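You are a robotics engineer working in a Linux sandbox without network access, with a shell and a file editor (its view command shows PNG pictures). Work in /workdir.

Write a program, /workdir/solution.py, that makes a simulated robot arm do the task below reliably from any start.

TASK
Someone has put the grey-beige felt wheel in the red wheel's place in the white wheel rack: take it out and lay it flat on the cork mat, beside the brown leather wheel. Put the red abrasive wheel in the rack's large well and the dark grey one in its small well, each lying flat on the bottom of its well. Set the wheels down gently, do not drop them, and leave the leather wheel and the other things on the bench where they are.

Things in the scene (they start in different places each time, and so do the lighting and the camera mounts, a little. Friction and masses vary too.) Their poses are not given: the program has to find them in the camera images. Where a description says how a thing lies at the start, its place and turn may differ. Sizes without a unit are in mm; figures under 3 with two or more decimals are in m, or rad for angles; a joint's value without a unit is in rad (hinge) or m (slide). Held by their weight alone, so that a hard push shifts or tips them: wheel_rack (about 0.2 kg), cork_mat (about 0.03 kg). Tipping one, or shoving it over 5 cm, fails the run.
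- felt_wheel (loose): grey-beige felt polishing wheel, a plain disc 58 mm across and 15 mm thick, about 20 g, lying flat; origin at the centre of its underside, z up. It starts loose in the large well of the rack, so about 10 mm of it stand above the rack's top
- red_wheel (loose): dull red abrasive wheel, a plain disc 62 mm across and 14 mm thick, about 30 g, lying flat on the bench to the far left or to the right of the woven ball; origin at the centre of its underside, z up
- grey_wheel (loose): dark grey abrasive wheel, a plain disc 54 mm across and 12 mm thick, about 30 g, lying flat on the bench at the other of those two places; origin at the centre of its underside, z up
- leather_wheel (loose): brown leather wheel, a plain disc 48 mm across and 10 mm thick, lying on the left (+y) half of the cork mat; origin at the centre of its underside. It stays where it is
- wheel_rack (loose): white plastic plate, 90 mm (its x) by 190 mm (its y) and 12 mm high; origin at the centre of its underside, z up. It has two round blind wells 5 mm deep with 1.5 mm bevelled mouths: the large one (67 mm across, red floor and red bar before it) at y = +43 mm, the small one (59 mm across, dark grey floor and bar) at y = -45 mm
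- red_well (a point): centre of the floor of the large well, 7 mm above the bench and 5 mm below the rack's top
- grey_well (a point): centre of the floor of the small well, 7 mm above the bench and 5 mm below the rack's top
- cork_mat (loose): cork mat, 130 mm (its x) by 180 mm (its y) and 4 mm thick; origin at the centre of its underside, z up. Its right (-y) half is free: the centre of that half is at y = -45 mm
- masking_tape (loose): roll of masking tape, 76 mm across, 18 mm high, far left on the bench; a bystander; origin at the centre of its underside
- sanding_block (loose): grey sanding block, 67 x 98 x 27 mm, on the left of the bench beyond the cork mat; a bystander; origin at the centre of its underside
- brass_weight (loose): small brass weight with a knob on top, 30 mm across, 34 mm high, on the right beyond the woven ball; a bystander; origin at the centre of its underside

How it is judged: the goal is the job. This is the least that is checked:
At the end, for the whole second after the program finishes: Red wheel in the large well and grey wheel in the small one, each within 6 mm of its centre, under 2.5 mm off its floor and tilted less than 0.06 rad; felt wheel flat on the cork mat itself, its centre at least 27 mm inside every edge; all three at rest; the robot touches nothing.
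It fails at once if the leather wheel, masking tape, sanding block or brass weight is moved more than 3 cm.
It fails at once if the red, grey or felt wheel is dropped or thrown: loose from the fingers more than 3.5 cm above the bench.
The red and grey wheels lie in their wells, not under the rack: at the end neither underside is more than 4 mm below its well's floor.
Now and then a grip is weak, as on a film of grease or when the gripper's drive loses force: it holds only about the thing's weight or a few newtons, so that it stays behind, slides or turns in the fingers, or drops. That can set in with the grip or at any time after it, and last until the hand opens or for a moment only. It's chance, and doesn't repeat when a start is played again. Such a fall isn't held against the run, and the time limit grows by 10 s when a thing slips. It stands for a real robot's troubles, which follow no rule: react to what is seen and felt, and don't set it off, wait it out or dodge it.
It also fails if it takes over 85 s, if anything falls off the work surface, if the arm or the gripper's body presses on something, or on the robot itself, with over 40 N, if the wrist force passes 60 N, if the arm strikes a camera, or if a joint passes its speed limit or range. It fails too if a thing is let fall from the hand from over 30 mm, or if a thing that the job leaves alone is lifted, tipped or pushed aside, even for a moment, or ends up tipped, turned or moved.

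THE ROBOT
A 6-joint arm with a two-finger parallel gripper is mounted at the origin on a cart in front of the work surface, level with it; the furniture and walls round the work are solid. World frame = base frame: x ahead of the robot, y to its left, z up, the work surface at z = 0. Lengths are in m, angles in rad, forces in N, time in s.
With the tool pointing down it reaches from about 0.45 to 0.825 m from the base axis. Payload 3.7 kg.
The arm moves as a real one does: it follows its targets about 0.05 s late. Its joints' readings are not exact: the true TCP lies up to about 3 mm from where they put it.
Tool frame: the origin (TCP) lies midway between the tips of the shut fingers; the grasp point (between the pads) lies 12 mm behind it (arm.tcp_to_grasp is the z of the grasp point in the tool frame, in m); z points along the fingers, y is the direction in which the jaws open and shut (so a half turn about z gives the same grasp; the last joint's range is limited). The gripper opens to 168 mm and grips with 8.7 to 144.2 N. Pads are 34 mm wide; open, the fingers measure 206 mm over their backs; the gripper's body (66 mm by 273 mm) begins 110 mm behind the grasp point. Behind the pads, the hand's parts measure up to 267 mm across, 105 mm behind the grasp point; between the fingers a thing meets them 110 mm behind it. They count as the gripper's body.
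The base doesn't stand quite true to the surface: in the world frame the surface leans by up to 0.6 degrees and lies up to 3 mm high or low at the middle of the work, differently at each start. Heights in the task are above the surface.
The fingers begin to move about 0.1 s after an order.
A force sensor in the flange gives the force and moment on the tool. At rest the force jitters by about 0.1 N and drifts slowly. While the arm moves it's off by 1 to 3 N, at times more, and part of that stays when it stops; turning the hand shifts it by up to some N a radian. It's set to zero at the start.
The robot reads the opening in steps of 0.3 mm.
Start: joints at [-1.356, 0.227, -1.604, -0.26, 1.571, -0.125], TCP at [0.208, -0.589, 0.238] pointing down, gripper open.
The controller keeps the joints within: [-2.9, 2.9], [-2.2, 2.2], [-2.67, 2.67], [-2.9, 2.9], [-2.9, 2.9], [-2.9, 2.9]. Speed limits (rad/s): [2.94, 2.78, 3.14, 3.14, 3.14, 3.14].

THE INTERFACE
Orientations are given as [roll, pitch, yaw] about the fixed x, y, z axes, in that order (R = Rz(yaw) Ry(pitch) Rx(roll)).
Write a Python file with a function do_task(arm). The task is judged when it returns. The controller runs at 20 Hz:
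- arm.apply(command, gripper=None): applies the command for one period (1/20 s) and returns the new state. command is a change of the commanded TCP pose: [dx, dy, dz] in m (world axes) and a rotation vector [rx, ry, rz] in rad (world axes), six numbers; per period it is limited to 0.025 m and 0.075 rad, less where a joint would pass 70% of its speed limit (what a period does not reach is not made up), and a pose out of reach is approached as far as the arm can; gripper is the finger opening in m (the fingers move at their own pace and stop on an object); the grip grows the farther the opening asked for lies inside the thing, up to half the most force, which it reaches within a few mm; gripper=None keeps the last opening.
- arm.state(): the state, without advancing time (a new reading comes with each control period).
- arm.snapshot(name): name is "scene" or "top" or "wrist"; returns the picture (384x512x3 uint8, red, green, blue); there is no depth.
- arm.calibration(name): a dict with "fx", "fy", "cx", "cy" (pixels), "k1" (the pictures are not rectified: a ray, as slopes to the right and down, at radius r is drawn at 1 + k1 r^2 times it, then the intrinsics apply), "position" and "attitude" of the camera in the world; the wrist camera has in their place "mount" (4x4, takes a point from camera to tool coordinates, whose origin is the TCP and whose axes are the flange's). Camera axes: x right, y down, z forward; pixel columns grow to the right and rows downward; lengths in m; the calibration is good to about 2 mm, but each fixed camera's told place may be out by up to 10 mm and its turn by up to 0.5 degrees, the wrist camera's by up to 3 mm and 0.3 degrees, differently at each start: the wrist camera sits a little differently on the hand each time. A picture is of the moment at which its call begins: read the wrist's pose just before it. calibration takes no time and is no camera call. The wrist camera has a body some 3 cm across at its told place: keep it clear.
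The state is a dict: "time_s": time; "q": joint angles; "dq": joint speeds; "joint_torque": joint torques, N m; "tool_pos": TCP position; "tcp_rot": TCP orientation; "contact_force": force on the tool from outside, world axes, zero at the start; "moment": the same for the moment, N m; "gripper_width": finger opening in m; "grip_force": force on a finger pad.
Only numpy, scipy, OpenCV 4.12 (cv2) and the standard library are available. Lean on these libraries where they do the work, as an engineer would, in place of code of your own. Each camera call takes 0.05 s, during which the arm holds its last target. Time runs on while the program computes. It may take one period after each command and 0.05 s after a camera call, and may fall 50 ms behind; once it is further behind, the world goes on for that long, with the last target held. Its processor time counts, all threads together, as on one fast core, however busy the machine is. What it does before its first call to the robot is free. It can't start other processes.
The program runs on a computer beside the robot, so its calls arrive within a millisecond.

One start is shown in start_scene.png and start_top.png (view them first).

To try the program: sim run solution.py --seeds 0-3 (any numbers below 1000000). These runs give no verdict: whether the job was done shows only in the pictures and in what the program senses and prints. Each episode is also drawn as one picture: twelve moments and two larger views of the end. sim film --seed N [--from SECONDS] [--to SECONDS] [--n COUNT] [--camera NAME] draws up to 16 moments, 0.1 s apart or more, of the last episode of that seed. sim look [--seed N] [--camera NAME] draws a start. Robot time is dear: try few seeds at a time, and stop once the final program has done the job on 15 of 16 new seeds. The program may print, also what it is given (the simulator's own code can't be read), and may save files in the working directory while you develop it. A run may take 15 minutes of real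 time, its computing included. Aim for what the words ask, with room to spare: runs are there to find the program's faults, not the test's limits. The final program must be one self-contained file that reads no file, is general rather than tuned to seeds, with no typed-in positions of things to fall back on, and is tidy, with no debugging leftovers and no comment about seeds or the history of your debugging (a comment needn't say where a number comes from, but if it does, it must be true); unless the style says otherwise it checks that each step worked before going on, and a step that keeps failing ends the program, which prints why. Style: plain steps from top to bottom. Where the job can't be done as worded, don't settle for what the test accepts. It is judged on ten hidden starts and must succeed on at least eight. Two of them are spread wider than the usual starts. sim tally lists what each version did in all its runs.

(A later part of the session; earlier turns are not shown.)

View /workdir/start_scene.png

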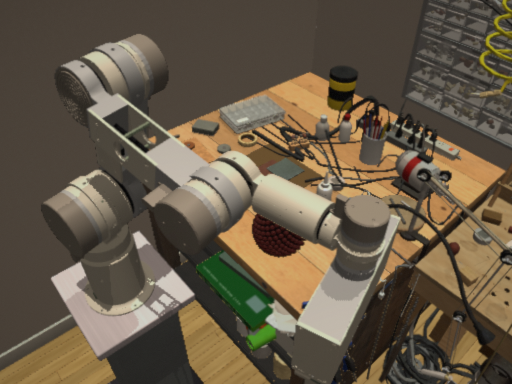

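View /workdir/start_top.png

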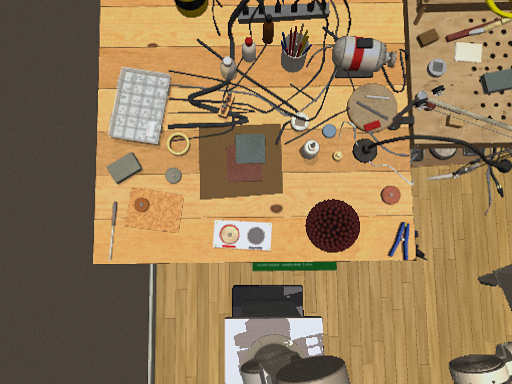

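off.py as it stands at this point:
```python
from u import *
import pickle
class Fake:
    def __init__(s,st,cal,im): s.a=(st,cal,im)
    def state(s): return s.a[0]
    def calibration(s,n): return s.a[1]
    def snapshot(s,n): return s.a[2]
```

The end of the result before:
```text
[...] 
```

```bash
cd /workdir; cat > solution.py <<'E'
"""Lay the felt wheel on the cork mat, then the red and grey wheels in their wells.

The top camera gives rough places, the wrist camera exact ones, and touch gives the heights.
Poses of the hand are (x, y, z, yaw), always with the fingers pointing down.
"""
from collections import namedtuple
from types import SimpleNamespace

import cv2
import numpy as np
from scipy.ndimage import gaussian_filter1d
from scipy.optimize import least_squares
from scipy.spatial.transform import Rotation

# Colours are (log G, log R/G, log B/G), less the same for the lit bench top.
# hub: the colour of the round mark at a wheel's centre, less that of its face.
# tips: how far above the wheel's underside the finger tips grip it.
Wheel = namedtuple("Wheel", "name radius thickness tips colour hub")
FELT = Wheel("felt wheel", 0.029, 0.015, 0.0080, (0.05, -0.10, 0.16), (-0.45, -0.04, 0.11))
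RED = Wheel("red wheel", 0.031, 0.014, 0.0070, (-0.50, 0.26, 0.17), (0.25, -0.32, 0.10))
GREY = Wheel("grey wheel", 0.027, 0.012, 0.0065, (-0.22, -0.19, 0.27), (-0.05, 0.05, 0.025))
HUB_RADIUS = 0.0062

RACK_SIZE = (0.090, 0.190, 0.012)
WELL_Y = {RED: 0.043, GREY: -0.045}
WELL_FLOOR = 0.007
MAT_SIZE = (0.130, 0.180, 0.004)
MAT_FREE_Y = -0.045
BALL_RADIUS = 0.083
LAMP_FOOT_RADIUS = 0.040

PERIOD = 0.05
REACH = 0.83
FINGER_WIDTH, FINGER_THICKNESS = 0.034, 0.019
BODY_SIZE, BODY_ABOVE_TIPS = (0.066, 0.273), 0.1165
CAMERA_OFFSET = (0.093, 0.014)       # from the TCP, seen from above with the hand at yaw 0
WIDE_OPEN = 0.160
JAW_GAP = 0.009                      # between an open finger and the wheel
LOOK_Z = 0.200                       # the finger tips pass over the ball
HIGH_CARRY_Z = 0.110                 # the gripper's body passes over the lamp
LOW_CARRY_Z = 0.060                  # the gripper's body passes over the ball
TOUCH_FORCE = 2.0
FIRM_GRIP = 6.0
ATTEMPTS = 4


class Failure(Exception):
    """The job cannot go on."""


class Retry(Exception):
    """A step went wrong; the wheel should be sought again near `xy`."""

    def __init__(self, reason, xy):
        super().__init__(reason)
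        self.xy = np.array(xy)


def turned(xy, yaw):
    return np.asarray(xy) @ Rotation.from_euler("z", yaw).as_matrix()[:2, :2].T


def distance(a, b):
    return float(np.hypot(a[0] - b[0], a[1] - b[1]))


def outside(xy, size):
    """Distance of points from a rectangle that is centred on the origin."""
    return np.linalg.norm((np.abs(xy) - np.array(size[:2]) / 2).clip(0), axis=-1)


# ---------------------------------------------------------------- seeing

class View:
    """One picture and the camera's pose. `drop` lowers the camera from its told place."""

    def __init__(self, arm, name, drop=0.0):
        state, cal = arm.state(), arm.calibration(name)
        r, g, b = cv2.split(np.log(arm.snapshot(name).astype(np.float32) + 8))
        colour = cv2.merge([g, r - g, b - g])
        wood = colour[::4, ::4][((r > g) & (r - b > 0.35) & (r - b < 1.1))[::4, ::4]]
        if not len(wood):
            raise Failure(f"the {name} camera does not show the bench")
        self.colour = colour - np.median(wood[wood[:, 0] >= np.median(wood[:, 0])], axis=0)
        self.K = np.array([[cal["fx"], 0, cal["cx"]], [0, cal["fy"], cal["cy"]], [0, 0, 1]])
        self.distortion = np.array([cal["k1"], 0, 0, 0])
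        self.tcp, self.opening = state["tool_pos"], state["gripper_width"]
        if name == "wrist":
            self.tool = Rotation.from_euler("xyz", state["tcp_rot"]).as_matrix()
            self.R = self.tool @ cal["mount"][:3, :3]
            self.eye = self.tcp + self.tool @ cal["mount"][:3, 3] - (0, 0, drop)
        else:
            self.tool = None
            self.R = Rotation.from_euler("xyz", cal["attitude"]).as_matrix()
            self.eye = np.array(cal["position"])

    def pixels(self, points):
        local = (points.reshape(-1, 3) - self.eye) @ self.R
        uv = cv2.projectPoints(local, np.zeros(3), np.zeros(3), self.K, self.distortion)[0]
        return uv.reshape(*points.shape[:-1], 2).astype(np.float32)

    def shows(self, points):
        """Which points are in the picture, and not behind the fingers or the gripper's body."""
        uv = self.pixels(points)
        shown = ((uv > 2) & (uv < np.array(self.colour.shape[1::-1]) - 3)).all(axis=1)
        if self.tool is not None:
            eye, rays = (self.eye - self.tcp) @ self.tool, (points - self.eye) @ self.tool
            x, y, _ = (eye - rays * eye[2] / rays[:, 2:]).T
            shown &= (x > 0.022) | ((x > -0.043) & (np.abs(y) < self.opening / 2 - 0.005))
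        return shown

    def plan(self, image, z, centre, half, step):
        """The image laid on the level plane at z, with the world (x, y) of each cell."""
        cells = np.round(np.broadcast_to(half, 2) / step).astype(int)
        corner = np.asarray(centre[:2]) - cells * step
        to_ray = self.R.T @ np.column_stack([(0, step, 0), (step, 0, 0), (*corner, z) - self.eye])
        u, v = cv2.initUndistortRectifyMap(self.K, self.distortion, np.linalg.inv(to_ray), np.eye(3),
                                           tuple((2 * cells[::-1] + 1).tolist()), cv2.CV_32F)
        return cv2.remap(image, u, v, cv2.INTER_LINEAR), corner + np.dstack(np.indices(u.shape)) * step


WORKSPACE = ((0.55, 0.0), (0.25, 0.62))      # centre and half size of the area searched at first


def best_place(score, xy):
    """The highest score within the arm's reach, and where it is."""
    score = np.where(np.hypot(xy[..., 0], xy[..., 1]) < REACH, score, -np.inf)
    at = np.unravel_index(score.argmax(), score.shape)
    return float(score[at]), xy[at]


def rim_score(plan, radius, gap, step, contrast):
    """For each cell, the mean contrast (-1 to 1) between inside and outside of a circle round it."""
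    angles = np.linspace(0, 2 * np.pi, 24, endpoint=False)
    total = 0
    for direction in np.column_stack([np.cos(angles), np.sin(angles)]):
        inner, outer = (cv2.warpAffine(plan, np.column_stack([np.eye(2), direction * r / step]),
                                       plan.shape[1::-1], borderMode=cv2.BORDER_REPLICATE)
                        for r in (radius - gap, radius + gap))
        total = total + np.clip(contrast(inner - outer), -1, 1)
    return cv2.GaussianBlur(total / len(angles), (0, 0), 1)


def find_round(view, name, shade, z, radius):
    """Centre of the disc or sphere that stands out from the bench by `shade`, a mix of the colours."""
    step = 0.003
    plan, xy = view.plan(view.colour @ np.float32(shade), z, *WORKSPACE, step)
    score, at = best_place(rim_score(plan, radius, 0.0055, step, lambda d: d), xy)
    if score < 0.45:
        raise Failure(f"cannot see the {name}")
    return at


def find_plate(view, name, likeness, size, centre, half):
    """(x, y, yaw) of the rectangle that has most likeness inside it and least round it."""
    step = 0.004
    plan, xy = view.plan(likeness, size[2], centre, half, step)
    offsets = (np.dstack(np.indices((65, 65))) - 32) * step
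    fits = []
    for yaw in np.radians(np.arange(-44, 45, 4)):
        beyond = outside(turned(offsets, -yaw), size)
        inside, around = beyond == 0, (beyond > 0) & (beyond < 0.015)
        kernel = inside / inside.sum() - around / around.sum()
        score, at = best_place(cv2.filter2D(plan, -1, kernel, borderType=cv2.BORDER_CONSTANT), xy)
        fits.append((score, *at, yaw))
    score, *pose = max(fits)
    if score < 0.2:
        raise Failure(f"cannot see the {name}")
    return np.array(pose)


def find_mat(view, centre, half):
    """Cork has the bench's hue, but is speckled."""
    speckle = np.sqrt(np.abs(cv2.cornerMinEigenVal(view.colour[..., 0].copy(), 3, 1)))
    mean = cv2.blur(view.colour, (3, 3))
    cork = np.clip((speckle - 0.02) / 0.015, 0, 1) * (np.hypot(mean[..., 1], mean[..., 2]) < 0.3)
    return find_plate(view, "cork mat", cork, MAT_SIZE, centre, half)


def find_rack(view, centre, half, free):
    white = np.clip((view.colour[..., 2] - view.colour[..., 1]) / 0.4, 0, 1)
    x, y, yaw = find_plate(view, "rack", white, RACK_SIZE, centre, half)
    rack = fit_rack(view, (x, y, 0.0, yaw), free)
    if rack is None:
        raise Failure("cannot make out the rack's edges")
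    return rack


def fit_rack(view, pose, free):
    """Fit the `free` parts of the rack's (x, y, z, yaw) to its outline; None if too little fits."""
    hx, hy = RACK_SIZE[0] / 2, RACK_SIZE[1] / 2
    sides = [((s * hx, y), (s, 0)) for s in (-1, 1) for y in np.linspace(-hy, hy, 50)[2:-2]]
    ends = [((x, s * hy), (0, s)) for s in (-1, 1) for x in np.linspace(-hx, hx, 30)[2:-2]]
    points, normals = np.array(sides + ends).transpose(1, 0, 2)
    white = np.exp(view.colour[..., 0]) * np.expm1(view.colour[..., 2])     # zero on wood, lit or not
    pose = np.array(pose)

    def outline(values):
        """The lower edge of the sides that face the camera, and the upper edge of the others."""
        trial = pose.copy()
        trial[free] = values
        xy, n = trial[:2] + turned(points, trial[3]), turned(normals, trial[3])
        away = ((view.eye[:2] - xy) * n).sum(axis=1) < 0
        return np.column_stack([xy, trial[2] + RACK_SIZE[2] * away]), np.column_stack([n, 0 * away])

    def misfit(values, rays, used):
        edge, n = outline(values)
        seen = view.eye + rays * (edge[:, 2:] - view.eye[2]) / rays[:, 2:]
        return ((seen - edge) * n).sum(axis=1)[used] * 1000

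    for band in (0.010, 0.005):
        edge, n = outline(pose[free])
        across = np.arange(-band, band, 0.0002)
        uv = view.pixels(edge[:, None] + across[:, None] * n[:, None])
        fall = -gaussian_filter1d(cv2.remap(white, uv, None, cv2.INTER_LINEAR), 5, axis=1, order=1)
        used = (fall.max(axis=1) > 0.002) & view.shows(edge) & view.shows(edge + band * n)
        if used.sum() < 25:
            return None
        rays = edge + across[fall.argmax(axis=1), None] * n - view.eye
        fit = least_squares(misfit, pose[free], args=(rays, used), loss="cauchy", f_scale=0.5, x_scale=0.001)
        pose[free] = fit.x
    return pose if (np.abs(fit.fun) < 1.5).sum() >= 25 else None


def off_colour(colour, wheel):
    """0 where a colour can be the wheel's, in light or shade; 1 where it clearly is not."""
    off = np.abs(colour - np.float32(wheel.colour) + np.float32([0.3, 0, 0])) - np.float32([0.5, 0.12, 0.10])
    return (off.clip(0) @ np.float32([2, 6, 6])).clip(0, 1)


def find_discs(view, wheel, centre, half):
    """The few places that look most like the wheel, as (score, xy), best first."""
    step = 0.0025
    plan, xy = view.plan(view.colour, 0.7 * wheel.thickness, centre, half, step)
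    face = cv2.getStructuringElement(cv2.MORPH_ELLIPSE, (int(1.6 * wheel.radius / step) | 1,) * 2)
    score = rim_score(plan, wheel.radius, 0.005, step, lambda d: np.sqrt((d * d) @ np.float32([1, 16, 16])))
    score -= cv2.filter2D(off_colour(plan, wheel), -1, face / face.sum())
    discs = []
    for _ in range(4):
        discs.append(best_place(score, xy))
        score[np.linalg.norm(xy - discs[-1][1], axis=2) < wheel.radius] = -np.inf
    return [disc for disc in discs if disc[0] > 0.35]


def find_hub(view, wheel, near, top):
    """The wheel's exact centre, from the mark on its top face at height `top`; None if not there."""
    step = 0.0004
    plan, xy = view.plan(view.colour, top, near, 0.024, step)
    plan = cv2.GaussianBlur(plan, (0, 0), 1.5)
    weights = np.float32([0.1, 1, 1]) ** 2 * np.float32(wheel.hub)       # shadows make brightness unreliable
    weights /= weights @ np.float32(wheel.hub)
    score = rim_score(plan @ weights, HUB_RADIUS, 0.0014, step, lambda d: d)
    score, at = best_place(score[20:-20, 20:-20], xy[20:-20, 20:-20])
    face = plan[np.abs(np.linalg.norm(xy - at, axis=2) - 0.012) < 0.003]
    return at if score > 0.45 and np.median(off_colour(face, wheel)) < 0.4 else None


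def clutter(view):
    """0 on bare bench and 1 on things: they differ in hue from the wood, or from their surroundings."""
    colour = cv2.GaussianBlur(view.colour, (0, 0), 1)
    hues = np.clip(128 + 200 * colour, 0, 255).astype(np.uint8)
    local = (hues.astype(np.float32) - cv2.medianBlur(hues, 41)) / 200
    return np.max([(colour[..., 2] - 0.10) / 0.1, (colour[..., 1] - 0.22) / 0.1,
                   (-local[..., 1] - 0.03) / 0.04, (np.abs(local[..., 2]) - 0.04) / 0.05], axis=0).clip(0, 1)


# ---------------------------------------------------------------- moving

class Hand:
    """The arm's motions, the gripper and the wrist camera."""

    def __init__(self, arm):
        self.arm, self.state = arm, arm.state()
        self.target = np.append(self.state["tool_pos"], self.state["tcp_rot"][2])
        self.held = None
        self.camera_drop = 0.0

    def look(self):
        return View(self.arm, "wrist", self.camera_drop)

    def send(self, change, opening=None):
        self.state = self.arm.apply([*change[:3], 0, 0, change[3]], opening)
        self.target = self.target + change

    def step(self, change=np.zeros(4), opening=None):
        """One period; brakes and raises Retry if the fingers have shut past the rim of a held wheel."""
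        self.send(change, opening)
        if self.held and self.state["gripper_width"] < 2 * self.held.radius - 0.004:
            self.held = None
            for share in (0.7, 0.4, 0.15):
                self.send(share * change)
            raise Retry("it slipped out of the fingers", self.state["tool_pos"][:2])

    def move(self, *poses, opening=None):
        """Run smoothly through the poses and come to rest at the last."""
        path = np.array([self.target, *poses])
        legs = np.abs(np.diff(path, axis=0))
        seconds = np.max([np.hypot(legs[:, 0], legs[:, 1]) / (0.3 if self.held else 0.4),
                          legs[:, 2] / 0.2, legs[:, 3] / 1.1], axis=0)
        ticks = np.append(0, np.cumsum(seconds + 1e-6)) / PERIOD
        window = np.hanning(int(min(6 + 2 * ticks[-1], 13)))[1:-1]
        t = np.arange(2 - len(window), np.ceil(ticks[-1]) + len(window))
        smooth = [np.convolve(np.interp(t, ticks, p), window / window.sum(), "valid") for p in path.T]
        for pose in np.column_stack(smooth):
            self.step(pose - self.target, opening)
        for _ in range(6):
            self.step()
            if np.abs(self.state["dq"]).max() < 0.015:
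                break
        if np.linalg.norm(self.state["tool_pos"] - self.target[:3]) > 0.008:
            raise Failure(f"the arm cannot reach {self.target[:3].round(3)}")

    def at(self, z):
        """The present pose, at another height."""
        return (*self.target[:2], z, self.target[3])

    def set_jaws(self, opening):
        """Move the fingers and wait until they arrive, or stop on something."""
        widths = []
        while len(widths) < 5 or widths[-1] != widths[-3] and len(widths) < 30:
            self.step(opening=opening)
            widths.append(self.state["gripper_width"])
            if abs(widths[-1] - opening) < 0.001:
                break

    def feel_down(self, xy, lowest, speed):
        """Sink over xy until something is touched; the TCP's height there, or None at `lowest`."""
        forces = [self.state["contact_force"][2]]
        while self.target[2] > lowest:
            drift = np.clip(0.2 * (xy - self.state["tool_pos"][:2]), -0.0003, 0.0003)
            self.step(np.array([*drift, -speed * PERIOD, 0]))
            forces.append(self.state["contact_force"][2])
            if forces[-1] - np.median(forces[-12:-1]) > TOUCH_FORCE:
                z = self.state["tool_pos"][2]
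                self.step(np.array([0, 0, speed * PERIOD, 0]))
                return z
        return None


def tight_fit(bench, xy, yaw, wheel):
    """By how much the hand, lowered on xy, lacks a safe distance from the ball and the tall things."""
    ball = turned(bench.ball - xy, -yaw)
    fingers = (FINGER_WIDTH, 2 * (wheel.radius + JAW_GAP + FINGER_THICKNESS))
    gaps = [np.hypot(outside(ball, BODY_SIZE), BODY_ABOVE_TIPS + wheel.tips - BALL_RADIUS) - BALL_RADIUS,
            outside(ball, fingers) - BALL_RADIUS,
            distance(ball, CAMERA_OFFSET) - BALL_RADIUS]
    # Beyond the ball, a bottle stands level with the lamp's foot, and the lamp arches off to the right.
    corners = xy + turned(np.array([(1, 1), (1, -1), (-1, 1), (-1, -1)]) * BODY_SIZE / 2, yaw)
    gaps += [bench.lamp[0] - 0.015 - x for x, y in corners if y < bench.ball[1] + 0.15]
    x, y = xy + turned(CAMERA_OFFSET, yaw)
    if y < bench.lamp[1] - 0.05:
        gaps.append(bench.lamp[0] - 0.030 - x)
    return max(0.0, 0.025 - min(gaps))


def choose_yaw(bench, xy, wheel, wanted, view=None):
    """The yaw near `wanted` that suits the hand at xy; with a view, also clear of low things."""
    bearing = np.arctan2(xy[1], xy[0])
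    yaws = [yaw for yaw in wanted + np.radians(np.arange(-330, 331, 6)) if -2.8 < yaw - bearing < 2.45]
    costs = np.array([100 * tight_fit(bench, xy, yaw, wheel) + 0.05 * abs(yaw - wanted) for yaw in yaws])
    if view is not None:
        things, cells = view.plan(clutter(view), bench.rack[2] + 0.015, xy, 0.08, 0.002)
        things[np.linalg.norm(cells - xy, axis=2) < wheel.radius + 0.006] = 0
        finger = (0, wheel.radius + JAW_GAP + FINGER_THICKNESS / 2)
        for i, yaw in enumerate(yaws):
            gap = outside(np.abs(turned(cells - xy, -yaw)) - finger, (FINGER_WIDTH, FINGER_THICKNESS))
            weight = (1 - gap / 0.014).clip(0)
            costs[i] += 12 * (weight * things).sum() / weight.sum()
    return yaws[costs.argmin()]


def fly(hand, bench, xy, yaw):
    """Take the empty hand up, over everything, to look down on xy."""
    z = bench.rack[2] + LOOK_Z
    xy = xy * min(1, 0.73 / np.hypot(*xy))
    hand.move(hand.at(z))
    hand.move((*xy, z, yaw), opening=WIDE_OPEN)


def carry(hand, bench, xy, yaw):
    """Take the held wheel to above xy, keeping low: round the far side of the ball, not over it."""
    start = hand.target[:2] - bench.ball
    first, last = np.arctan2(*start[::-1]), np.arctan2(*(xy - bench.ball)[::-1])
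    z = bench.rack[2] + (HIGH_CARRY_Z if start[1] < 0.1 else LOW_CARRY_Z)
    hand.move(hand.at(z))
    angles = np.arange(first + 0.3, last - 0.3, 0.3) if start[1] < 0.1 else []
    way = [bench.ball + turned((BALL_RADIUS + 0.08, 0), angle) for angle in angles]
    yaws = np.linspace(hand.target[3], yaw, len(way) + 2)[1:-1]
    hand.move(*[(*p, z, a) for p, a in zip(way, yaws)], (*xy, z, yaw), (*xy, bench.rack[2] + 0.055, yaw))


# ---------------------------------------------------------------- the steps

def well(bench, wheel):
    return bench.rack[:2] + turned((0, WELL_Y[wheel]), bench.rack[3])


def on_rack(bench, xy, margin):
    return outside(turned(xy - bench.rack[:2], -bench.rack[3]), RACK_SIZE) <= margin


def goal(bench, wheel):
    """Where the wheel belongs: xy, the height it rests at, the tolerance of each, and the hand's yaw."""
    if wheel is FELT:
        xy = bench.mat[:2] + turned((0, MAT_FREE_Y), bench.mat[2])
        return SimpleNamespace(xy=xy, z=bench.rack[2] + MAT_SIZE[2], within=0.010,
                               z_within=height_doubt(bench, xy), yaw=bench.mat[2] + np.pi / 2)
    return SimpleNamespace(xy=well(bench, wheel), z=bench.rack[2] + WELL_FLOOR, within=0.0045,
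                           z_within=0.0022, yaw=bench.rack[3] + np.pi / 2)


def height_doubt(bench, xy):
    """How far the bench at xy may lie from its height under the rack: it leans, and the arm sags."""
    return 0.003 + 0.018 * distance(xy, bench.rack)


def sight_from_afar(arm, bench, wheel, names):
    """The wheel's rough place on the bench, from the fixed cameras."""
    discs = [(score, xy) for name in names for score, xy in find_discs(View(arm, name), wheel, *WORKSPACE)
             if not on_rack(bench, xy, 0)]
    return [xy for _, xy in sorted(discs, key=lambda disc: -disc[0])]


def survey(arm, hand):
    """Find the things that stay in place, and roughly where the wheels are."""
    top = View(arm, "top")
    bench = SimpleNamespace(gauged=False)
    bench.rack = rough_rack = find_rack(top, *WORKSPACE, free=[0, 1, 3])
    ball = find_round(top, "woven ball", (-1.7, 1.7, 0), BALL_RADIUS, BALL_RADIUS)
    lamp = find_round(top, "lamp's foot", (-1.25, 0, 1.25), 0.008, LAMP_FOOT_RADIUS)
    rough_mat = find_mat(top, (0.5, rough_rack[1] + 0.33), (0.2, 0.33))
    bench.sightings = {wheel: sight_from_afar(arm, bench, wheel, ["top"]) for wheel in (RED, GREY)}

    z, yaw = hand.target[2], rough_rack[3] + np.pi / 2
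    hand.move((ball[0] + 0.03, ball[1], z, 0), (rough_mat[0] + 0.02, rough_mat[1] - 0.07, z, yaw))
    bench.mat = find_mat(hand.look(), rough_mat, 0.15)
    hand.move((*rough_rack[:2], LOOK_Z, yaw))
    bench.rack = find_rack(hand.look(), rough_rack, 0.15, free=[0, 1, 2, 3])

    top_error = rough_rack[:2] - bench.rack[:2]
    bench.ball, bench.lamp = ball - top_error, lamp - top_error
    bench.sightings[FELT] = [well(bench, RED)]
    return bench


def locate(arm, hand, bench, wheel, guesses):
    """Look down on each guess, then on what the fixed cameras suggest, until the wheel is in view."""
    def places():
        yield from guesses[:1]
        yield from sight_from_afar(arm, bench, wheel, ["top", "scene"])[:3]

    for guess in places():
        fly(hand, bench, guess, choose_yaw(bench, guess, wheel, goal(bench, wheel).yaw))
        view = hand.look()
        for near in [guess] + [xy for _, xy in find_discs(view, wheel, guess, 0.2)]:
            top = bench.rack[2] + wheel.thickness + WELL_FLOOR * on_rack(bench, near, 0)
            xy = find_hub(view, wheel, near, top)
            if xy is not None and distance(xy, guess) < 0.04:
                return xy, view
            if xy is not None:
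                fly(hand, bench, xy, choose_yaw(bench, xy, wheel, hand.target[3]))
                return xy, hand.look()
    raise Failure(f"cannot find the {wheel.name}")


def touch_top(hand, bench, wheel, xy, view, disturbed):
    """Feel for the wheel's top face with the finger tips close together; returns its height."""
    if on_rack(bench, xy, 0) and not disturbed:
        yaw, top, doubt = bench.rack[3] + np.pi / 2, bench.rack[2] + WELL_FLOOR + wheel.thickness, 0.006
    else:
        yaw = choose_yaw(bench, xy, wheel, hand.target[3], view)
        top, doubt = bench.rack[2] + wheel.thickness, height_doubt(bench, xy)
    perch = 0.018 if disturbed else 0.0          # a fallen wheel may lie on the rack, or lean on something
    if tight_fit(bench, xy, yaw, wheel) > 0.025:
        raise Failure(f"there is no room for the hand at the {wheel.name}")
    hand.move((*xy, hand.target[2], yaw), opening=0.024)
    hand.move(hand.at(top + perch + doubt + 0.001))
    z = hand.feel_down(xy, top - doubt - 0.003, 0.005)
    if z is None:
        raise Retry("the fingers did not meet it", xy)
    if not bench.gauged:                         # the first touch is on the felt wheel, in its well
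        hand.camera_drop, bench.gauged = top - z, True
        bench.rack[2] -= hand.camera_drop
    return z


def grip(hand, bench, wheel, xy, top):
    """From the touch on its top: open, centre on the wheel, sink beside it and shut."""
    hand.move(hand.at(top + 0.002))
    hand.set_jaws(2 * (wheel.radius + JAW_GAP))
    centre = find_hub(hand.look(), wheel, xy, top)
    if centre is None:
        raise Retry("it is not between the fingers", xy)
    if wheel is FELT and distance(centre, well(bench, RED)) < 0.008:
        centre = (centre + well(bench, RED)) / 2          # so that the jaws draw it off the well's wall
    hand.move((*centre, *hand.target[2:]))
    if hand.feel_down(centre, top - wheel.thickness + wheel.tips, 0.008) is not None:
        raise Retry("a finger landed on something", centre)
    hand.set_jaws(2 * wheel.radius - 0.008)
    if abs(hand.state["gripper_width"] - 2 * wheel.radius) > 0.004 or hand.state["grip_force"] < FIRM_GRIP:
        hand.set_jaws(2 * (wheel.radius + JAW_GAP))
        raise Retry("the grip was not firm", centre)
    hand.held = wheel
    return hand.state["tool_pos"][2] - (top - wheel.thickness)


def offset_in_hand(hand, wheel, tips):
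    """A wrist view, and the held wheel's centre relative to the TCP (None if it is not seen)."""
    view = hand.look()
    centre = find_hub(view, wheel, view.tcp, view.tcp[2] - tips + wheel.thickness)
    return view, None if centre is None else centre - view.tcp[:2]


def set_down(hand, bench, wheel, tips):
    """Carry the wheel to its place, lower it until it bears, let go, and check where it lies."""
    place = goal(bench, wheel)
    carry(hand, bench, place.xy, choose_yaw(bench, place.xy, wheel, place.yaw))
    view, offset = offset_in_hand(hand, wheel, tips)
    if wheel is not FELT:
        rack = fit_rack(view, bench.rack, free=[0, 1])
        bench.rack = bench.rack if rack is None else rack
        place = goal(bench, wheel)

    bearing = place.z + tips
    if offset is not None and np.hypot(*offset) < 0.008:
        aim = place.xy - offset
        hand.move((*aim, bearing + max(0.007, place.z_within + 0.001), hand.target[3]))
        z = hand.feel_down(aim, bearing - place.z_within - 0.002, 0.004)
    else:                                        # it has turned or slid in the fingers: feel all the way
        z = hand.feel_down(place.xy, bearing - place.z_within - 0.002, 0.008)

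    hand.held = None
    hand.set_jaws(2 * wheel.radius + 0.012)
    hand.move(hand.at(bench.rack[2] + 0.045))
    if z is None or abs(z - bearing) > place.z_within:
        raise Retry("it did not come to rest at the right height", place.xy)
    centre = find_hub(hand.look(), wheel, place.xy, z - tips + wheel.thickness)
    if centre is None or distance(centre, place.xy) > place.within:
        raise Retry("it does not lie in its place", place.xy)
    print(f"{wheel.name}: set down {1000 * distance(centre, place.xy):.1f} mm from the centre of its place")


def move_wheel(arm, hand, bench, wheel):
    guesses = bench.sightings[wheel]
    for attempt in range(ATTEMPTS):
        try:
            xy, view = locate(arm, hand, bench, wheel, guesses)
            top = touch_top(hand, bench, wheel, xy, view, disturbed=attempt > 0)
            place = goal(bench, wheel)
            if distance(xy, place.xy) < place.within and abs(top - wheel.thickness - place.z) < place.z_within:
                hand.move(hand.at(bench.rack[2] + 0.045))
                print(f"{wheel.name}: it lies in its place")
                return
            tips = grip(hand, bench, wheel, xy, top)
            set_down(hand, bench, wheel, tips)
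            return
        except Retry as trouble:
            print(f"{wheel.name}: {trouble}")
            guesses = [trouble.xy]
    raise Failure(f"gave up on the {wheel.name} after {ATTEMPTS} attempts")


def do_task(arm):
    hand = Hand(arm)
    try:
        bench = survey(arm, hand)
        move_wheel(arm, hand, bench, FELT)
        leftmost_first = sorted((RED, GREY), key=lambda w: [-xy[1] for xy in bench.sightings[w][:1]])
        for wheel in leftmost_first:
            move_wheel(arm, hand, bench, wheel)
        print(f"done after {hand.state['time_s']:.1f} s")
    except Failure as reason:
        print(f"stopped: {reason}")
E
cat > t9.py <<'E'
from off import *
import solution as S_
from solution import *
def V(s): return View(Fake(*s[1:]),s[0])
st={'tool_pos':0,'gripper_width':0}
for s in range(48):
    a=Fake(st,T,cv2.imread(f'tops/{s}.png')[:,:,::-1]); top=View(a,'top')
    r=find_rack(top,*WORKSPACE,free=[0,1,3]); b=SimpleNamespace(rack=r)
    b.ball = find_round(top, "woven ball", (-1.7, 1.7, 0), BALL_RADIUS, BALL_RADIUS)
    b.lamp = find_round(top, "lamp's foot", (-1.25, 0, 1.25), 0.008, LAMP_FOOT_RADIUS)
    m=find_mat(top, (0.5, r[1] + 0.33), (0.2, 0.33))
    out=''
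    for w in (RED,GREY):
        d=[x for x in find_discs(top,w,*WORKSPACE) if not on_rack(b,x[1],0)]; y=choose_yaw(b,d[0][1],w,1.57)
        out+=' | %.2f %s next %s yaw %d t%.0f'%(d[0][0],d[0][1].round(2),round(d[1][0],2) if d[1:] else '-',np.degrees(y),1000*tight_fit(b,d[0][1],y,w))
    g=well(b,GREY); y=choose_yaw(b,g,GREY,r[3]+np.pi/2)
    print(s,r.round(2),m.round(2),b.ball.round(2),b.lamp.round(2),out,'| well',round(np.degrees(y-r[3])),round(1000*tight_fit(b,g,y,GREY)))
for k,R in enumerate([(.4314,.0271,0,.0146),(.4477,-.0043,0,-.107),(.4608,.0954,0,-.085)]):
    al=pickle.load(open(f'd/p2_{k}.pk','rb')); sh=[s for s in al if s[0]=='wrist']
    c=well(SimpleNamespace(rack=np.array(R)),RED)
    for i in (1,3):
        v=V(sh[i]); p=find_hub(v,FELT,c,.022); print(p,c,find_discs(v,FELT,c,.1))
        if p is not None:
            plan,xy=v.plan(v.colour,.022,p,.02,.0004); r=np.linalg.norm(xy-p,axis=-1); print(np.median(plan[r<.0045],0)-np.median(plan[(r>.008)&(r<.012)],0),np.median(plan[(r>.008)&(r<.012)],0))
E
python3 t9.py
```

```text
0 [ 0.45  0.09  0.   -0.25] [ 0.45  0.32 -0.28] [ 0.45 -0.19] [ 0.7  -0.32]  | 0.85 [0.64 0.33] next 0.59 yaw 89 t0 | 0.97 [ 0.48 -0.33] next 0.54 yaw -60 t0 | well 90 0
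1 [0.48 0.08 0.   0.24] [0.44 0.36 0.  ] [ 0.48 -0.16] [ 0.74 -0.29]  | 0.85 [ 0.64 -0.26] next 0.59 yaw 5 t0 | 0.95 [0.66 0.38] next 0.51 yaw 89 t0 | well 90 0
2 [ 0.46  0.08  0.   -0.17] [ 0.47  0.39 -0.14] [ 0.48 -0.17] [ 0.73 -0.29]  | 0.86 [ 0.6  -0.36] next 0.63 yaw 0 t0 | 0.96 [0.62 0.33] next 0.54 yaw 89 t0 | well 90 0
3 [0.48 0.01 0.   0.05] [0.47 0.38 0.  ] [ 0.47 -0.18] [ 0.73 -0.3 ]  | 0.86 [0.6  0.38] next 0.61 yaw 89 t0 | 0.97 [ 0.41 -0.3 ] next 0.51 yaw -108 t0 | well 90 0
4 [ 0.44  0.08  0.   -0.18] [0.41 0.37 0.  ] [ 0.45 -0.17] [ 0.7  -0.29]  | 0.90 [ 0.52 -0.38] next - yaw 89 t0 | 0.96 [0.56 0.35] next 0.55 yaw 89 t0 | well 90 0
5 [ 0.46  0.01  0.   -0.09] [ 0.43  0.39 -0.14] [ 0.46 -0.17] [ 0.71 -0.29]  | 0.88 [0.57 0.34] next - yaw 89 t0 | 0.95 [ 0.55 -0.35] next 0.52 yaw -18 t0 | well 96 3
6 [ 0.47  0.08  0.   -0.08] [0.46 0.33 0.14] [ 0.47 -0.16] [ 0.72 -0.3 ]  | 0.88 [0.59 0.36] next 0.56 yaw 89 t0 | 0.68 [ 0.52 -0.26] next 0.51 yaw -60 t15 | well 90 0
7 [ 0.44  0.19  0.   -0.12] [ 0.44  0.44 -0.07] [ 0.48 -0.16] [ 0.73 -0.28]  | 0.86 [0.6  0.45] next 0.43 yaw 89 t0 | 0.80 [ 0.44 -0.27] next 0.48 yaw -108 t15 | well 90 0
8 [0.44 0.05 0.   0.17] [ 0.47  0.42 -0.07] [ 0.46 -0.17] [ 0.72 -0.29]  | 0.88 [ 0.6  -0.35] next - yaw 5 t0 | 0.95 [0.61 0.38] next 0.54 yaw 89 t0 | well 90 0
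9 [0.48 0.09 0.   0.13] [ 0.43  0.37 -0.35] [ 0.46 -0.18] [ 0.71 -0.32]  | 0.89 [ 0.56 -0.38] next - yaw -12 t0 | 0.97 [0.58 0.36] next 0.56 yaw 89 t0 | well 90 0
10 [ 0.46  0.09  0.   -0.15] [0.43 0.37 0.  ] [ 0.47 -0.15] [ 0.72 -0.27]  | 0.84 [0.6  0.33] next 0.6 yaw 89 t0 | 0.95 [ 0.55 -0.27] next 0.6 yaw -42 t0 | well 90 0
11 [ 0.42  0.14  0.   -0.25] [0.41 0.38 0.  ] [ 0.44 -0.18] [ 0.69 -0.31]  | 0.86 [0.6  0.36] next 0.62 yaw 89 t0 | 0.96 [ 0.5  -0.38] next 0.68 yaw 89 t0 | well 90 0
12 [ 0.46  0.02  0.   -0.19] [0.44 0.33 0.  ] [ 0.45 -0.16] [ 0.7  -0.29]  | 0.87 [0.59 0.32] next 0.52 yaw 89 t0 | 0.97 [ 0.54 -0.28] next 0.66 yaw -30 t0 | well 102 0
13 [ 0.48  0.15  0.   -0.1 ] [0.52 0.38 0.14] [ 0.48 -0.18] [ 0.74 -0.31]  | 0.61 [ 0.47 -0.3 ] next 0.58 yaw -96 t14 | 0.96 [0.66 0.33] next 0.52 yaw 89 t0 | well 90 0
14 [0.45 0.07 0.   0.21] [ 0.43  0.41 -0.21] [ 0.45 -0.18] [ 0.71 -0.3 ]  | 0.86 [ 0.58 -0.36] next 0.61 yaw 0 t0 | 0.95 [0.49 0.26] next 0.53 yaw 89 t0 | well 90 0
15 [ 0.47  0.05  0.   -0.22] [0.46 0.39 0.14] [ 0.46 -0.18] [ 0.72 -0.31]  | 0.90 [0.6  0.37] next 0.57 yaw 89 t0 | 0.94 [ 0.56 -0.34] next 0.49 yaw -18 t0 | well 90 0
16 [ 0.48  0.12  0.   -0.07] [0.47 0.38 0.07] [ 0.47 -0.18] [ 0.72 -0.3 ]  | 0.90 [ 0.6  -0.27] next - yaw -6 t0 | 0.97 [0.63 0.34] next 0.52 yaw 89 t0 | well 90 0
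17 [ 0.48  0.    0.   -0.04] [0.53 0.4  0.07] [ 0.48 -0.18] [ 0.74 -0.31]  | 0.85 [0.53 0.26] next 0.53 yaw 89 t0 | 0.96 [ 0.58 -0.33] next 0.57 yaw -18 t0 | well 90 0
18 [ 0.46  0.12  0.   -0.2 ] [0.44 0.37 0.14] [ 0.47 -0.18] [ 0.72 -0.31]  | 0.85 [0.57 0.34] next 0.62 yaw 89 t0 | 0.96 [ 0.47 -0.31] next 0.52 yaw -90 t3 | well 90 0
19 [ 0.46  0.13  0.   -0.2 ] [0.44 0.38 0.  ] [ 0.46 -0.16] [ 0.72 -0.29]  | 0.83 [0.61 0.34] next 0.5 yaw 89 t0 | 0.96 [ 0.62 -0.34] next 0.56 yaw 5 t0 | well 90 0
20 [0.45 0.05 0.   0.04] [ 0.44  0.37 -0.14] [ 0.47 -0.16] [ 0.72 -0.28]  | 0.68 [ 0.61 -0.29] next 0.61 yaw 0 t0 | 0.96 [0.58 0.4 ] next 0.51 yaw 89 t0 | well 90 0
21 [ 0.46  0.14  0.   -0.23] [0.43 0.4  0.07] [ 0.44 -0.15] [ 0.68 -0.28]  | 0.87 [ 0.4  -0.28] next 0.45 yaw -108 t3 | 0.95 [0.59 0.39] next 0.67 yaw 89 t0 | well 90 0
22 [0.45 0.01 0.   0.06] [ 0.42  0.38 -0.28] [ 0.44 -0.17] [ 0.69 -0.3 ]  | 0.89 [ 0.6  -0.22] next - yaw 0 t0 | 0.95 [0.6  0.34] next 0.54 yaw 89 t0 | well 90 0
23 [ 0.48  0.04  0.   -0.22] [ 0.46  0.34 -0.14] [ 0.46 -0.15] [ 0.71 -0.28]  | 0.85 [0.6  0.41] next 0.6 yaw 89 t0 | 0.94 [ 0.55 -0.36] next 0.61 yaw -12 t0 | well 90 0
24 [ 0.45  0.04  0.   -0.  ] [ 0.46  0.32 -0.07] [ 0.47 -0.18] [ 0.73 -0.32]  | 0.86 [ 0.57 -0.41] next 0.51 yaw 41 t0 | 0.95 [0.62 0.35] next 0.55 yaw 89 t0 | well 90 0
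25 [ 0.47  0.09  0.   -0.08] [0.49 0.37 0.35] [ 0.46 -0.16] [ 0.71 -0.28]  | 0.86 [ 0.59 -0.23] next 0.59 yaw -6 t0 | 0.96 [0.62 0.39] next 0.67 yaw 89 t0 | well 90 0
26 [0.43 0.07 0.   0.11] [ 0.44  0.4  -0.07] [ 0.46 -0.16] [ 0.71 -0.29]  | 0.87 [0.57 0.4 ] next 0.59 yaw 89 t0 | 0.97 [ 0.61 -0.18] next 0.67 yaw 11 t0 | well 90 0
27 [ 0.49  0.13  0.   -0.11] [ 0.48  0.39 -0.21] [ 0.47 -0.15] [ 0.72 -0.28]  | 0.86 [0.61 0.39] next 0.54 yaw 89 t0 | 0.97 [ 0.59 -0.19] next 0.68 yaw -18 t5 | well 90 0
28 [ 0.45  0.04  0.   -0.21] [0.45 0.37 0.07] [ 0.47 -0.16] [ 0.72 -0.28]  | 0.87 [ 0.65 -0.21] next 0.5 yaw 0 t0 | 0.97 [0.56 0.43] next 0.61 yaw 89 t0 | well 90 0
29 [ 0.43  0.11  0.   -0.11] [0.44 0.37 0.07] [ 0.45 -0.17] [ 0.69 -0.3 ]  | 0.87 [ 0.57 -0.37] next 0.61 yaw 5 t1 | 0.95 [0.56 0.35] next 0.65 yaw 89 t0 | well 90 0
30 [0.46 0.07 0.   0.03] [0.45 0.38 0.  ] [ 0.47 -0.17] [ 0.72 -0.31]  | 0.87 [ 0.62 -0.34] next 0.61 yaw 5 t0 | 0.96 [0.58 0.33] next 0.59 yaw 89 t0 | well 90 0
31 [ 0.46  0.11  0.   -0.02] [0.47 0.38 0.35] [ 0.47 -0.16] [ 0.71 -0.28]  | 0.88 [0.59 0.41] next 0.49 yaw 89 t0 | 0.97 [ 0.58 -0.3 ] next 0.66 yaw -12 t0 | well 90 0
32 [ 0.46  0.2   0.   -0.08] [0.44 0.42 0.  ] [ 0.46 -0.16] [ 0.71 -0.28]  | 0.89 [0.59 0.39] next - yaw 89 t0 | 0.96 [ 0.62 -0.32] next 0.53 yaw 5 t0 | well 90 0
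33 [ 0.43  0.03  0.   -0.12] [ 0.42  0.4  -0.21] [ 0.44 -0.18] [ 0.69 -0.31]  | 0.88 [ 0.53 -0.32] next 0.49 yaw -24 t0 | 0.96 [0.54 0.34] next 0.59 yaw 89 t0 | well 90 0
34 [0.48 0.13 0.   0.1 ] [0.46 0.38 0.14] [ 0.48 -0.17] [ 0.74 -0.3 ]  | 0.85 [0.63 0.32] next 0.54 yaw 89 t0 | 0.97 [ 0.46 -0.32] next 0.61 yaw -72 t0 | well 90 0
35 [0.45 0.05 0.   0.22] [ 0.44  0.35 -0.21] [ 0.45 -0.17] [ 0.71 -0.3 ]  | 0.84 [0.61 0.41] next 0.51 yaw 89 t0 | 0.97 [ 0.6  -0.33] next 0.63 yaw 5 t0 | well 90 0
36 [ 0.43  0.08  0.   -0.05] [0.42 0.32 0.  ] [ 0.45 -0.19] [ 0.7  -0.31]  | 0.89 [ 0.56 -0.27] next 0.58 yaw -30 t0 | 0.95 [0.57 0.3 ] next 0.53 yaw 89 t0 | well 90 0
37 [0.43 0.01 0.   0.08] [0.44 0.35 0.14] [ 0.45 -0.17] [ 0.69 -0.31]  | 0.87 [ 0.52 -0.37] next - yaw 89 t0 | 0.97 [0.63 0.31] next 0.55 yaw 89 t0 | well 90 0
38 [0.42 0.09 0.   0.07] [0.42 0.32 0.07] [ 0.45 -0.18] [ 0.7  -0.32]  | 0.88 [0.59 0.33] next 0.58 yaw 89 t0 | 0.95 [ 0.52 -0.35] next 0.56 yaw 71 t0 | well 90 0
39 [ 0.46  0.14  0.   -0.08] [0.47 0.37 0.07] [ 0.48 -0.18] [ 0.73 -0.31]  | 0.88 [ 0.62 -0.22] next - yaw 11 t0 | 0.96 [0.59 0.35] next 0.54 yaw 89 t0 | well 90 0
40 [ 0.45  0.11  0.   -0.24] [ 0.45  0.39 -0.28] [ 0.45 -0.19] [ 0.7  -0.33]  | 0.86 [0.59 0.41] next 0.57 yaw 89 t0 | 0.97 [ 0.42 -0.33] next 0.53 yaw -84 t0 | well 90 0
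41 [0.44 0.04 0.   0.16] [0.51 0.37 0.21] [ 0.44 -0.17] [ 0.69 -0.3 ]  | 0.84 [ 0.51 -0.39] next 0.57 yaw 59 t0 | 0.97 [0.65 0.31] next 0.72 yaw 89 t0 | well 90 0
42 [0.44 0.16 0.   0.07] [0.44 0.39 0.21] [ 0.44 -0.16] [ 0.68 -0.3 ]  | 0.75 [ 0.49 -0.28] next 0.54 yaw -66 t6 | 0.97 [0.61 0.32] next 0.71 yaw 89 t0 | well 90 0
43 [0.47 0.13 0.   0.19] [0.45 0.38 0.21] [ 0.47 -0.17] [ 0.73 -0.3 ]  | 0.90 [0.6 0.4] next - yaw 89 t0 | 0.97 [ 0.58 -0.36] next 0.52 yaw -30 t0 | well 90 0
44 [0.44 0.08 0.   0.24] [0.44 0.36 0.  ] [ 0.46 -0.18] [ 0.72 -0.31]  | 0.86 [ 0.59 -0.33] next 0.61 yaw -6 t0 | 0.96 [0.57 0.39] next 0.56 yaw 89 t0 | well 90 0
45 [0.44 0.04 0.   0.17] [0.45 0.4  0.21] [ 0.45 -0.17] [ 0.7  -0.29]  | 0.85 [ 0.56 -0.28] next 0.61 yaw -18 t0 | 0.96 [0.6 0.4] next 0.67 yaw 89 t0 | well 90 0
46 [0.47 0.12 0.   0.07] [0.44 0.35 0.  ] [ 0.48 -0.19] [ 0.73 -0.31]  | 0.89 [0.6 0.4] next 0.57 yaw 89 t0 | 0.96 [ 0.54 -0.32] next 0.52 yaw -42 t0 | well 90 0
47 [ 0.47  0.07  0.   -0.16] [ 0.46  0.35 -0.07] [ 0.48 -0.19] [ 0.74 -0.32]  | 0.86 [0.59 0.38] next 0.49 yaw 89 t0 | 0.97 [ 0.59 -0.29] next 0.53 yaw -18 t0 | well 90 0
None [0.4308 0.0701] [(0.6058390736579895, array([0.4208, 0.0726])), (0.4879167675971985, array([0.4083, 0.1001])), (0.43667569756507874, array([0.4458, 0.1001])), (0.4008825123310089, array([ 0.4283, -0.0199]))]
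[0.4304 0.0681] [0.4308 0.0701] [(0.5637511610984802, array([0.4308, 0.0651])), (0.47335943579673767, array([ 0.4308, -0.0199])), (0.4271920323371887, array([0.4108, 0.0951])), (0.37995630502700806, array([0.4508, 0.0951]))]
[-0.3579 -0.0291  0.0663] [ 0.0685 -0.1166  0.1643]
[0.4507 0.0349] [0.4523 0.0385] [(0.803413987159729, array([0.4473, 0.0385])), (0.4917548596858978, array([ 0.4723, -0.014 ])), (0.4425453841686249, array([ 0.4448, -0.054 ]))]
[-0.4343 -0.0289  0.073 ] [-0.255  -0.0283  0.1286]
[0.4503 0.0381] [0.4523 0.0385] [(0.6906328201293945, array([0.4473, 0.0385])), (0.4933861494064331, array([ 0.4423, -0.049 ])), (0.4921383559703827, array([0.4373, 0.066 ])), (0.44391119480133057, array([0.4323, 0.0135]))]
[-0.3183 -0.0354  0.076 ] [-0.288  -0.0104  0.127 ]
None [0.4645 0.1382] [(0.65706866979599, array([0.457 , 0.1407])), (0.5469006896018982, array([0.432 , 0.0932])), (0.49849483370780945, array([0.482 , 0.1607])), (0.49684780836105347, array([0.442 , 0.1657]))]
[0.4661 0.1386] [0.4645 0.1382] [(0.6213870644569397, array([0.467 , 0.1357])), (0.48564064502716064, array([0.487 , 0.1632])), (0.48321908712387085, array([0.447 , 0.1657])), (0.42803657054901123, array([0.4395, 0.0907]))]
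[-0.3687 -0.0354  0.0801] [-0.2547 -0.0779  0.1538]
```

```bash
cd /workdir; python3 - <<'E'
s=open('solution.py').read()
s=s.replace("(-0.45, -0.04, 0.11))","(-0.37, -0.033, 0.075))")
s=s.replace('''def sight_from_afar(arm, bench, wheel, names):
    """The wheel's rough place on the bench, from the fixed cameras."""
    discs = [(score, xy) for name in names for score, xy in find_discs(View(arm, name), wheel, *WORKSPACE)''','''def sight_from_afar(bench, wheel, views):
    """Where on the bench the fixed cameras suggest that the wheel lies, likeliest first."""
    discs = [(score, xy) for view in views for score, xy in find_discs(view, wheel, *WORKSPACE)''')
s=s.replace('''    bench.sightings = {wheel: sight_from_afar(arm, bench, wheel, ["top"]) for wheel in (RED, GREY)}
''','')
s=s.replace('''rough_mat, 0.15)
''','''rough_mat, 0.15)
    scene = View(arm, "scene")
    bench.sightings = {wheel: sight_from_afar(bench, wheel, [top, scene]) for wheel in (RED, GREY)}
''')
s=s.replace('''sight_from_afar(arm, bench, wheel, ["top", "scene"])[:3]''','''sight_from_afar(bench, wheel, [View(arm, "top"), View(arm, "scene")])[:3]''')
open('solution.py','w').write(s)
E
cat > tail.py <<'E'

import pickle,os
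np.set_printoptions(precision=4,suppress=True,linewidth=170)
class Rec:
    def __init__(s,a): s.a=a; s.shots=[]; s.log=[]
    def __getattr__(s,n): return getattr(s.a,n)
    def apply(s,c,g=None):
        st=s.a.apply(c,g); s.log.append(st); return st
    def snapshot(s,n):
        st=s.a.state(); im=s.a.snapshot(n); s.shots.append((n,st,s.a.calibration(n),im)); return im
_A=[None]
def now(): return '%5.1f'%_A[0].state()['time_s']
_fd=Hand.feel_down
def fd(self,xy,lo,sp):
    z0=self.target[2]; n=len(_A[0].log); z=_fd(self,xy,lo,sp); F=np.array([s['contact_force'] for s in _A[0].log[n:]]); F-=np.median(F[-14:-2],0) if len(F)>3 else F[0]
    print(now(),'  feel from %.1f lo %.1f ->'%(z0*1e3,lo*1e3),z and round(z*1e3,1),'Fz',F[-4:,2].round(1),'noise %.1f'%(F[:-3,2].max() if len(F)>3 else 0),'Fxy %.1f'%np.hypot(*F[-6:,:2].T).max(),'exy',((self.state['tool_pos'][:2]-xy)*1e3).round(1),'yaw %.0f'%np.degrees(self.target[3]),'grip %.1f w %.1f'%(self.state['grip_force'],self.state['gripper_width']*1e3)); return z
Hand.feel_down=fd
_fh=find_hub;_bp=best_place;_S=[0]
def best_place(a,b):
    r=_bp(a,b); _S[0]=r[0]; return r
def find_hub(v,w,near,top):
    r=_fh(v,w,near,top); print(now(),'  hub',w.name[:4],'%.2f'%_S[0],None if r is None else (r.round(3),((r-near[:2])*1e3).round(1))); return r
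_sv=survey
def survey(a,h):
    b=_sv(a,h); print(now(),b); return b
_dt=do_task
def do_task(arm):
    _A[0]=arm=Rec(arm)
    try: _dt(arm)
    finally:
        k=len([f for f in os.listdir('d') if f.startswith('r_')]); pickle.dump(arm.shots,open(f'd/r_{k}.pk','wb')); pickle.dump(arm.log,open(f'd/l_{k}.pk','wb')); print('saved',k)
E
cat solution.py tail.py > dev.py; sim run dev.py --seeds 0
```

```text
seed 0: ran (45.08 s, 0.48 s of it while the program computed)
  peaks (forces smoothed over 0.04 s; joint_speed as a share of its limit): {'wrist_N': 9.02, 'joint_speed': 0.28}
  printed:
      4.8 namespace(gauged=False, rack=array([ 0.4444,  0.0917,  0.0057, -0.2375]), mat=array([ 0.44  ,  0.3005, -0.2793]), sightings={Wheel(name='red wheel', radius=0.031, thickness=0.014, tips=0.007, colour=(-0.5, 0.26, 0.17), hub=(0.25, -0.32, 0.1)): [array([0.6375, 0.33  ]), array([0.6375, 0.0575]), array([0.635 , 0.1225]), array([0.64  , 0.3425]), array([ 0.44  , -0.1975]), array([ 0.5075, -0.045 ]), array([ 0.5575, -0.1525]), array([0.6375, 0.09  ])], Wheel(name='grey wheel', radius=0.027, thickness=0.012, tips=0.0065, colour=(-0.22, -0.19, 0.27), hub=(-0.05, 0.05, 0.025)): [array([ 0.4775, -0.3275]), array([ 0.4725, -0.3275]), array([ 0.6975, -0.1325]), array([0.665, 0.465]), array([0.635 , 0.5125])], Wheel(name='felt wheel', radius=0.029, thickness=0.015, tips=0.008, colour=(0.05, -0.1, 0.16), hub=(-0.37, -0.033, 0.075)): [array([0.4545, 0.1335])]}, ball=array([ 0.4439, -0.1888]), lamp=array([ 0.6959, -0.3208]))
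      5.7   hub felt 0.78 (array([0.456, 0.135]), array([2. , 1.2]))
      9.7   feel from 34.7 lo 18.7 -> 24.8 Fz [-0.1 -0.2  2.5  7.6] noise 0.5 Fxy 1.8 exy [0.2 0. ] yaw 76 grip 3.9 w 23.9
     10.6   hub felt 0.98 (array([0.458, 0.135]), array([1.6, 0.4]))
     12.0   feel from 26.8 lo 17.8 -> None Fz [-0.1  0.1  0.1 -0.3] noise 0.7 Fxy 0.9 exy [ 0.  -0.1] yaw 76 grip 0.0 w 75.9
    felt wheel: the grip was not firm
     14.9   hub felt 0.78 (array([0.456, 0.135]), array([-0.4,  0.4]))
     20.1   feel from 40.6 lo 11.0 -> 24.8 Fz [-0.2  1.9  6.5 10. ] noise 0.7 Fxy 2.4 exy [ 0.4 -0.1] yaw 74 grip 5.0 w 23.9
     21.0   hub felt 0.97 (array([0.457, 0.135]), array([1.6, 0.4]))
     22.4   feel from 26.8 lo 17.8 -> None Fz [ 0.  -0.3 -0.1 -0.1] noise 0.6 Fxy 0.5 exy [-0.1  0.2] yaw 74 grip 0.0 w 75.9
    felt wheel: the grip was not firm
     25.2   hub felt 0.78 (array([0.456, 0.135]), array([-0.4,  0.4]))
     30.3   feel from 40.6 lo 11.0 -> 24.9 Fz [0.6 0.  2.1 7.2] noise 0.6 Fxy 1.3 exy [ 0.2 -0. ] yaw 74 grip 3.5 w 23.9
     31.2   hub felt 0.98 (array([0.457, 0.135]), array([1.2, 0.4]))
     32.6   feel from 26.9 lo 17.9 -> None Fz [ 0.  -0.5 -0.1 -0. ] noise 0.5 Fxy 1.0 exy [-0.1  0.2] yaw 74 grip 0.0 w 75.9
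    felt wheel: the grip was not firm
     35.4   hub felt 0.77 (array([0.455, 0.135]), array([-0.8,  0.4]))
     40.5   feel from 40.6 lo 11.0 -> 24.8 Fz [0.1 0.5 2.3 7.5] noise 1.0 Fxy 1.7 exy [ 0.2 -0.1] yaw 74 grip 3.6 w 23.9
     41.4   hub felt 0.98 (array([0.457, 0.135]), array([2. , 0.4]))
     42.8   feel from 26.8 lo 17.8 -> None Fz [-0.  -0.   0.2  0.3] noise 0.6 Fxy 0.7 exy [-0.1  0.1] yaw 74 grip 0.0 w 75.9
    felt wheel: the grip was not firm
    stopped: gave up on the felt wheel after 4 attempts
    saved 0
seed 0 drawn, picture: /workdir/pics/film_6_0.png
1 run
```

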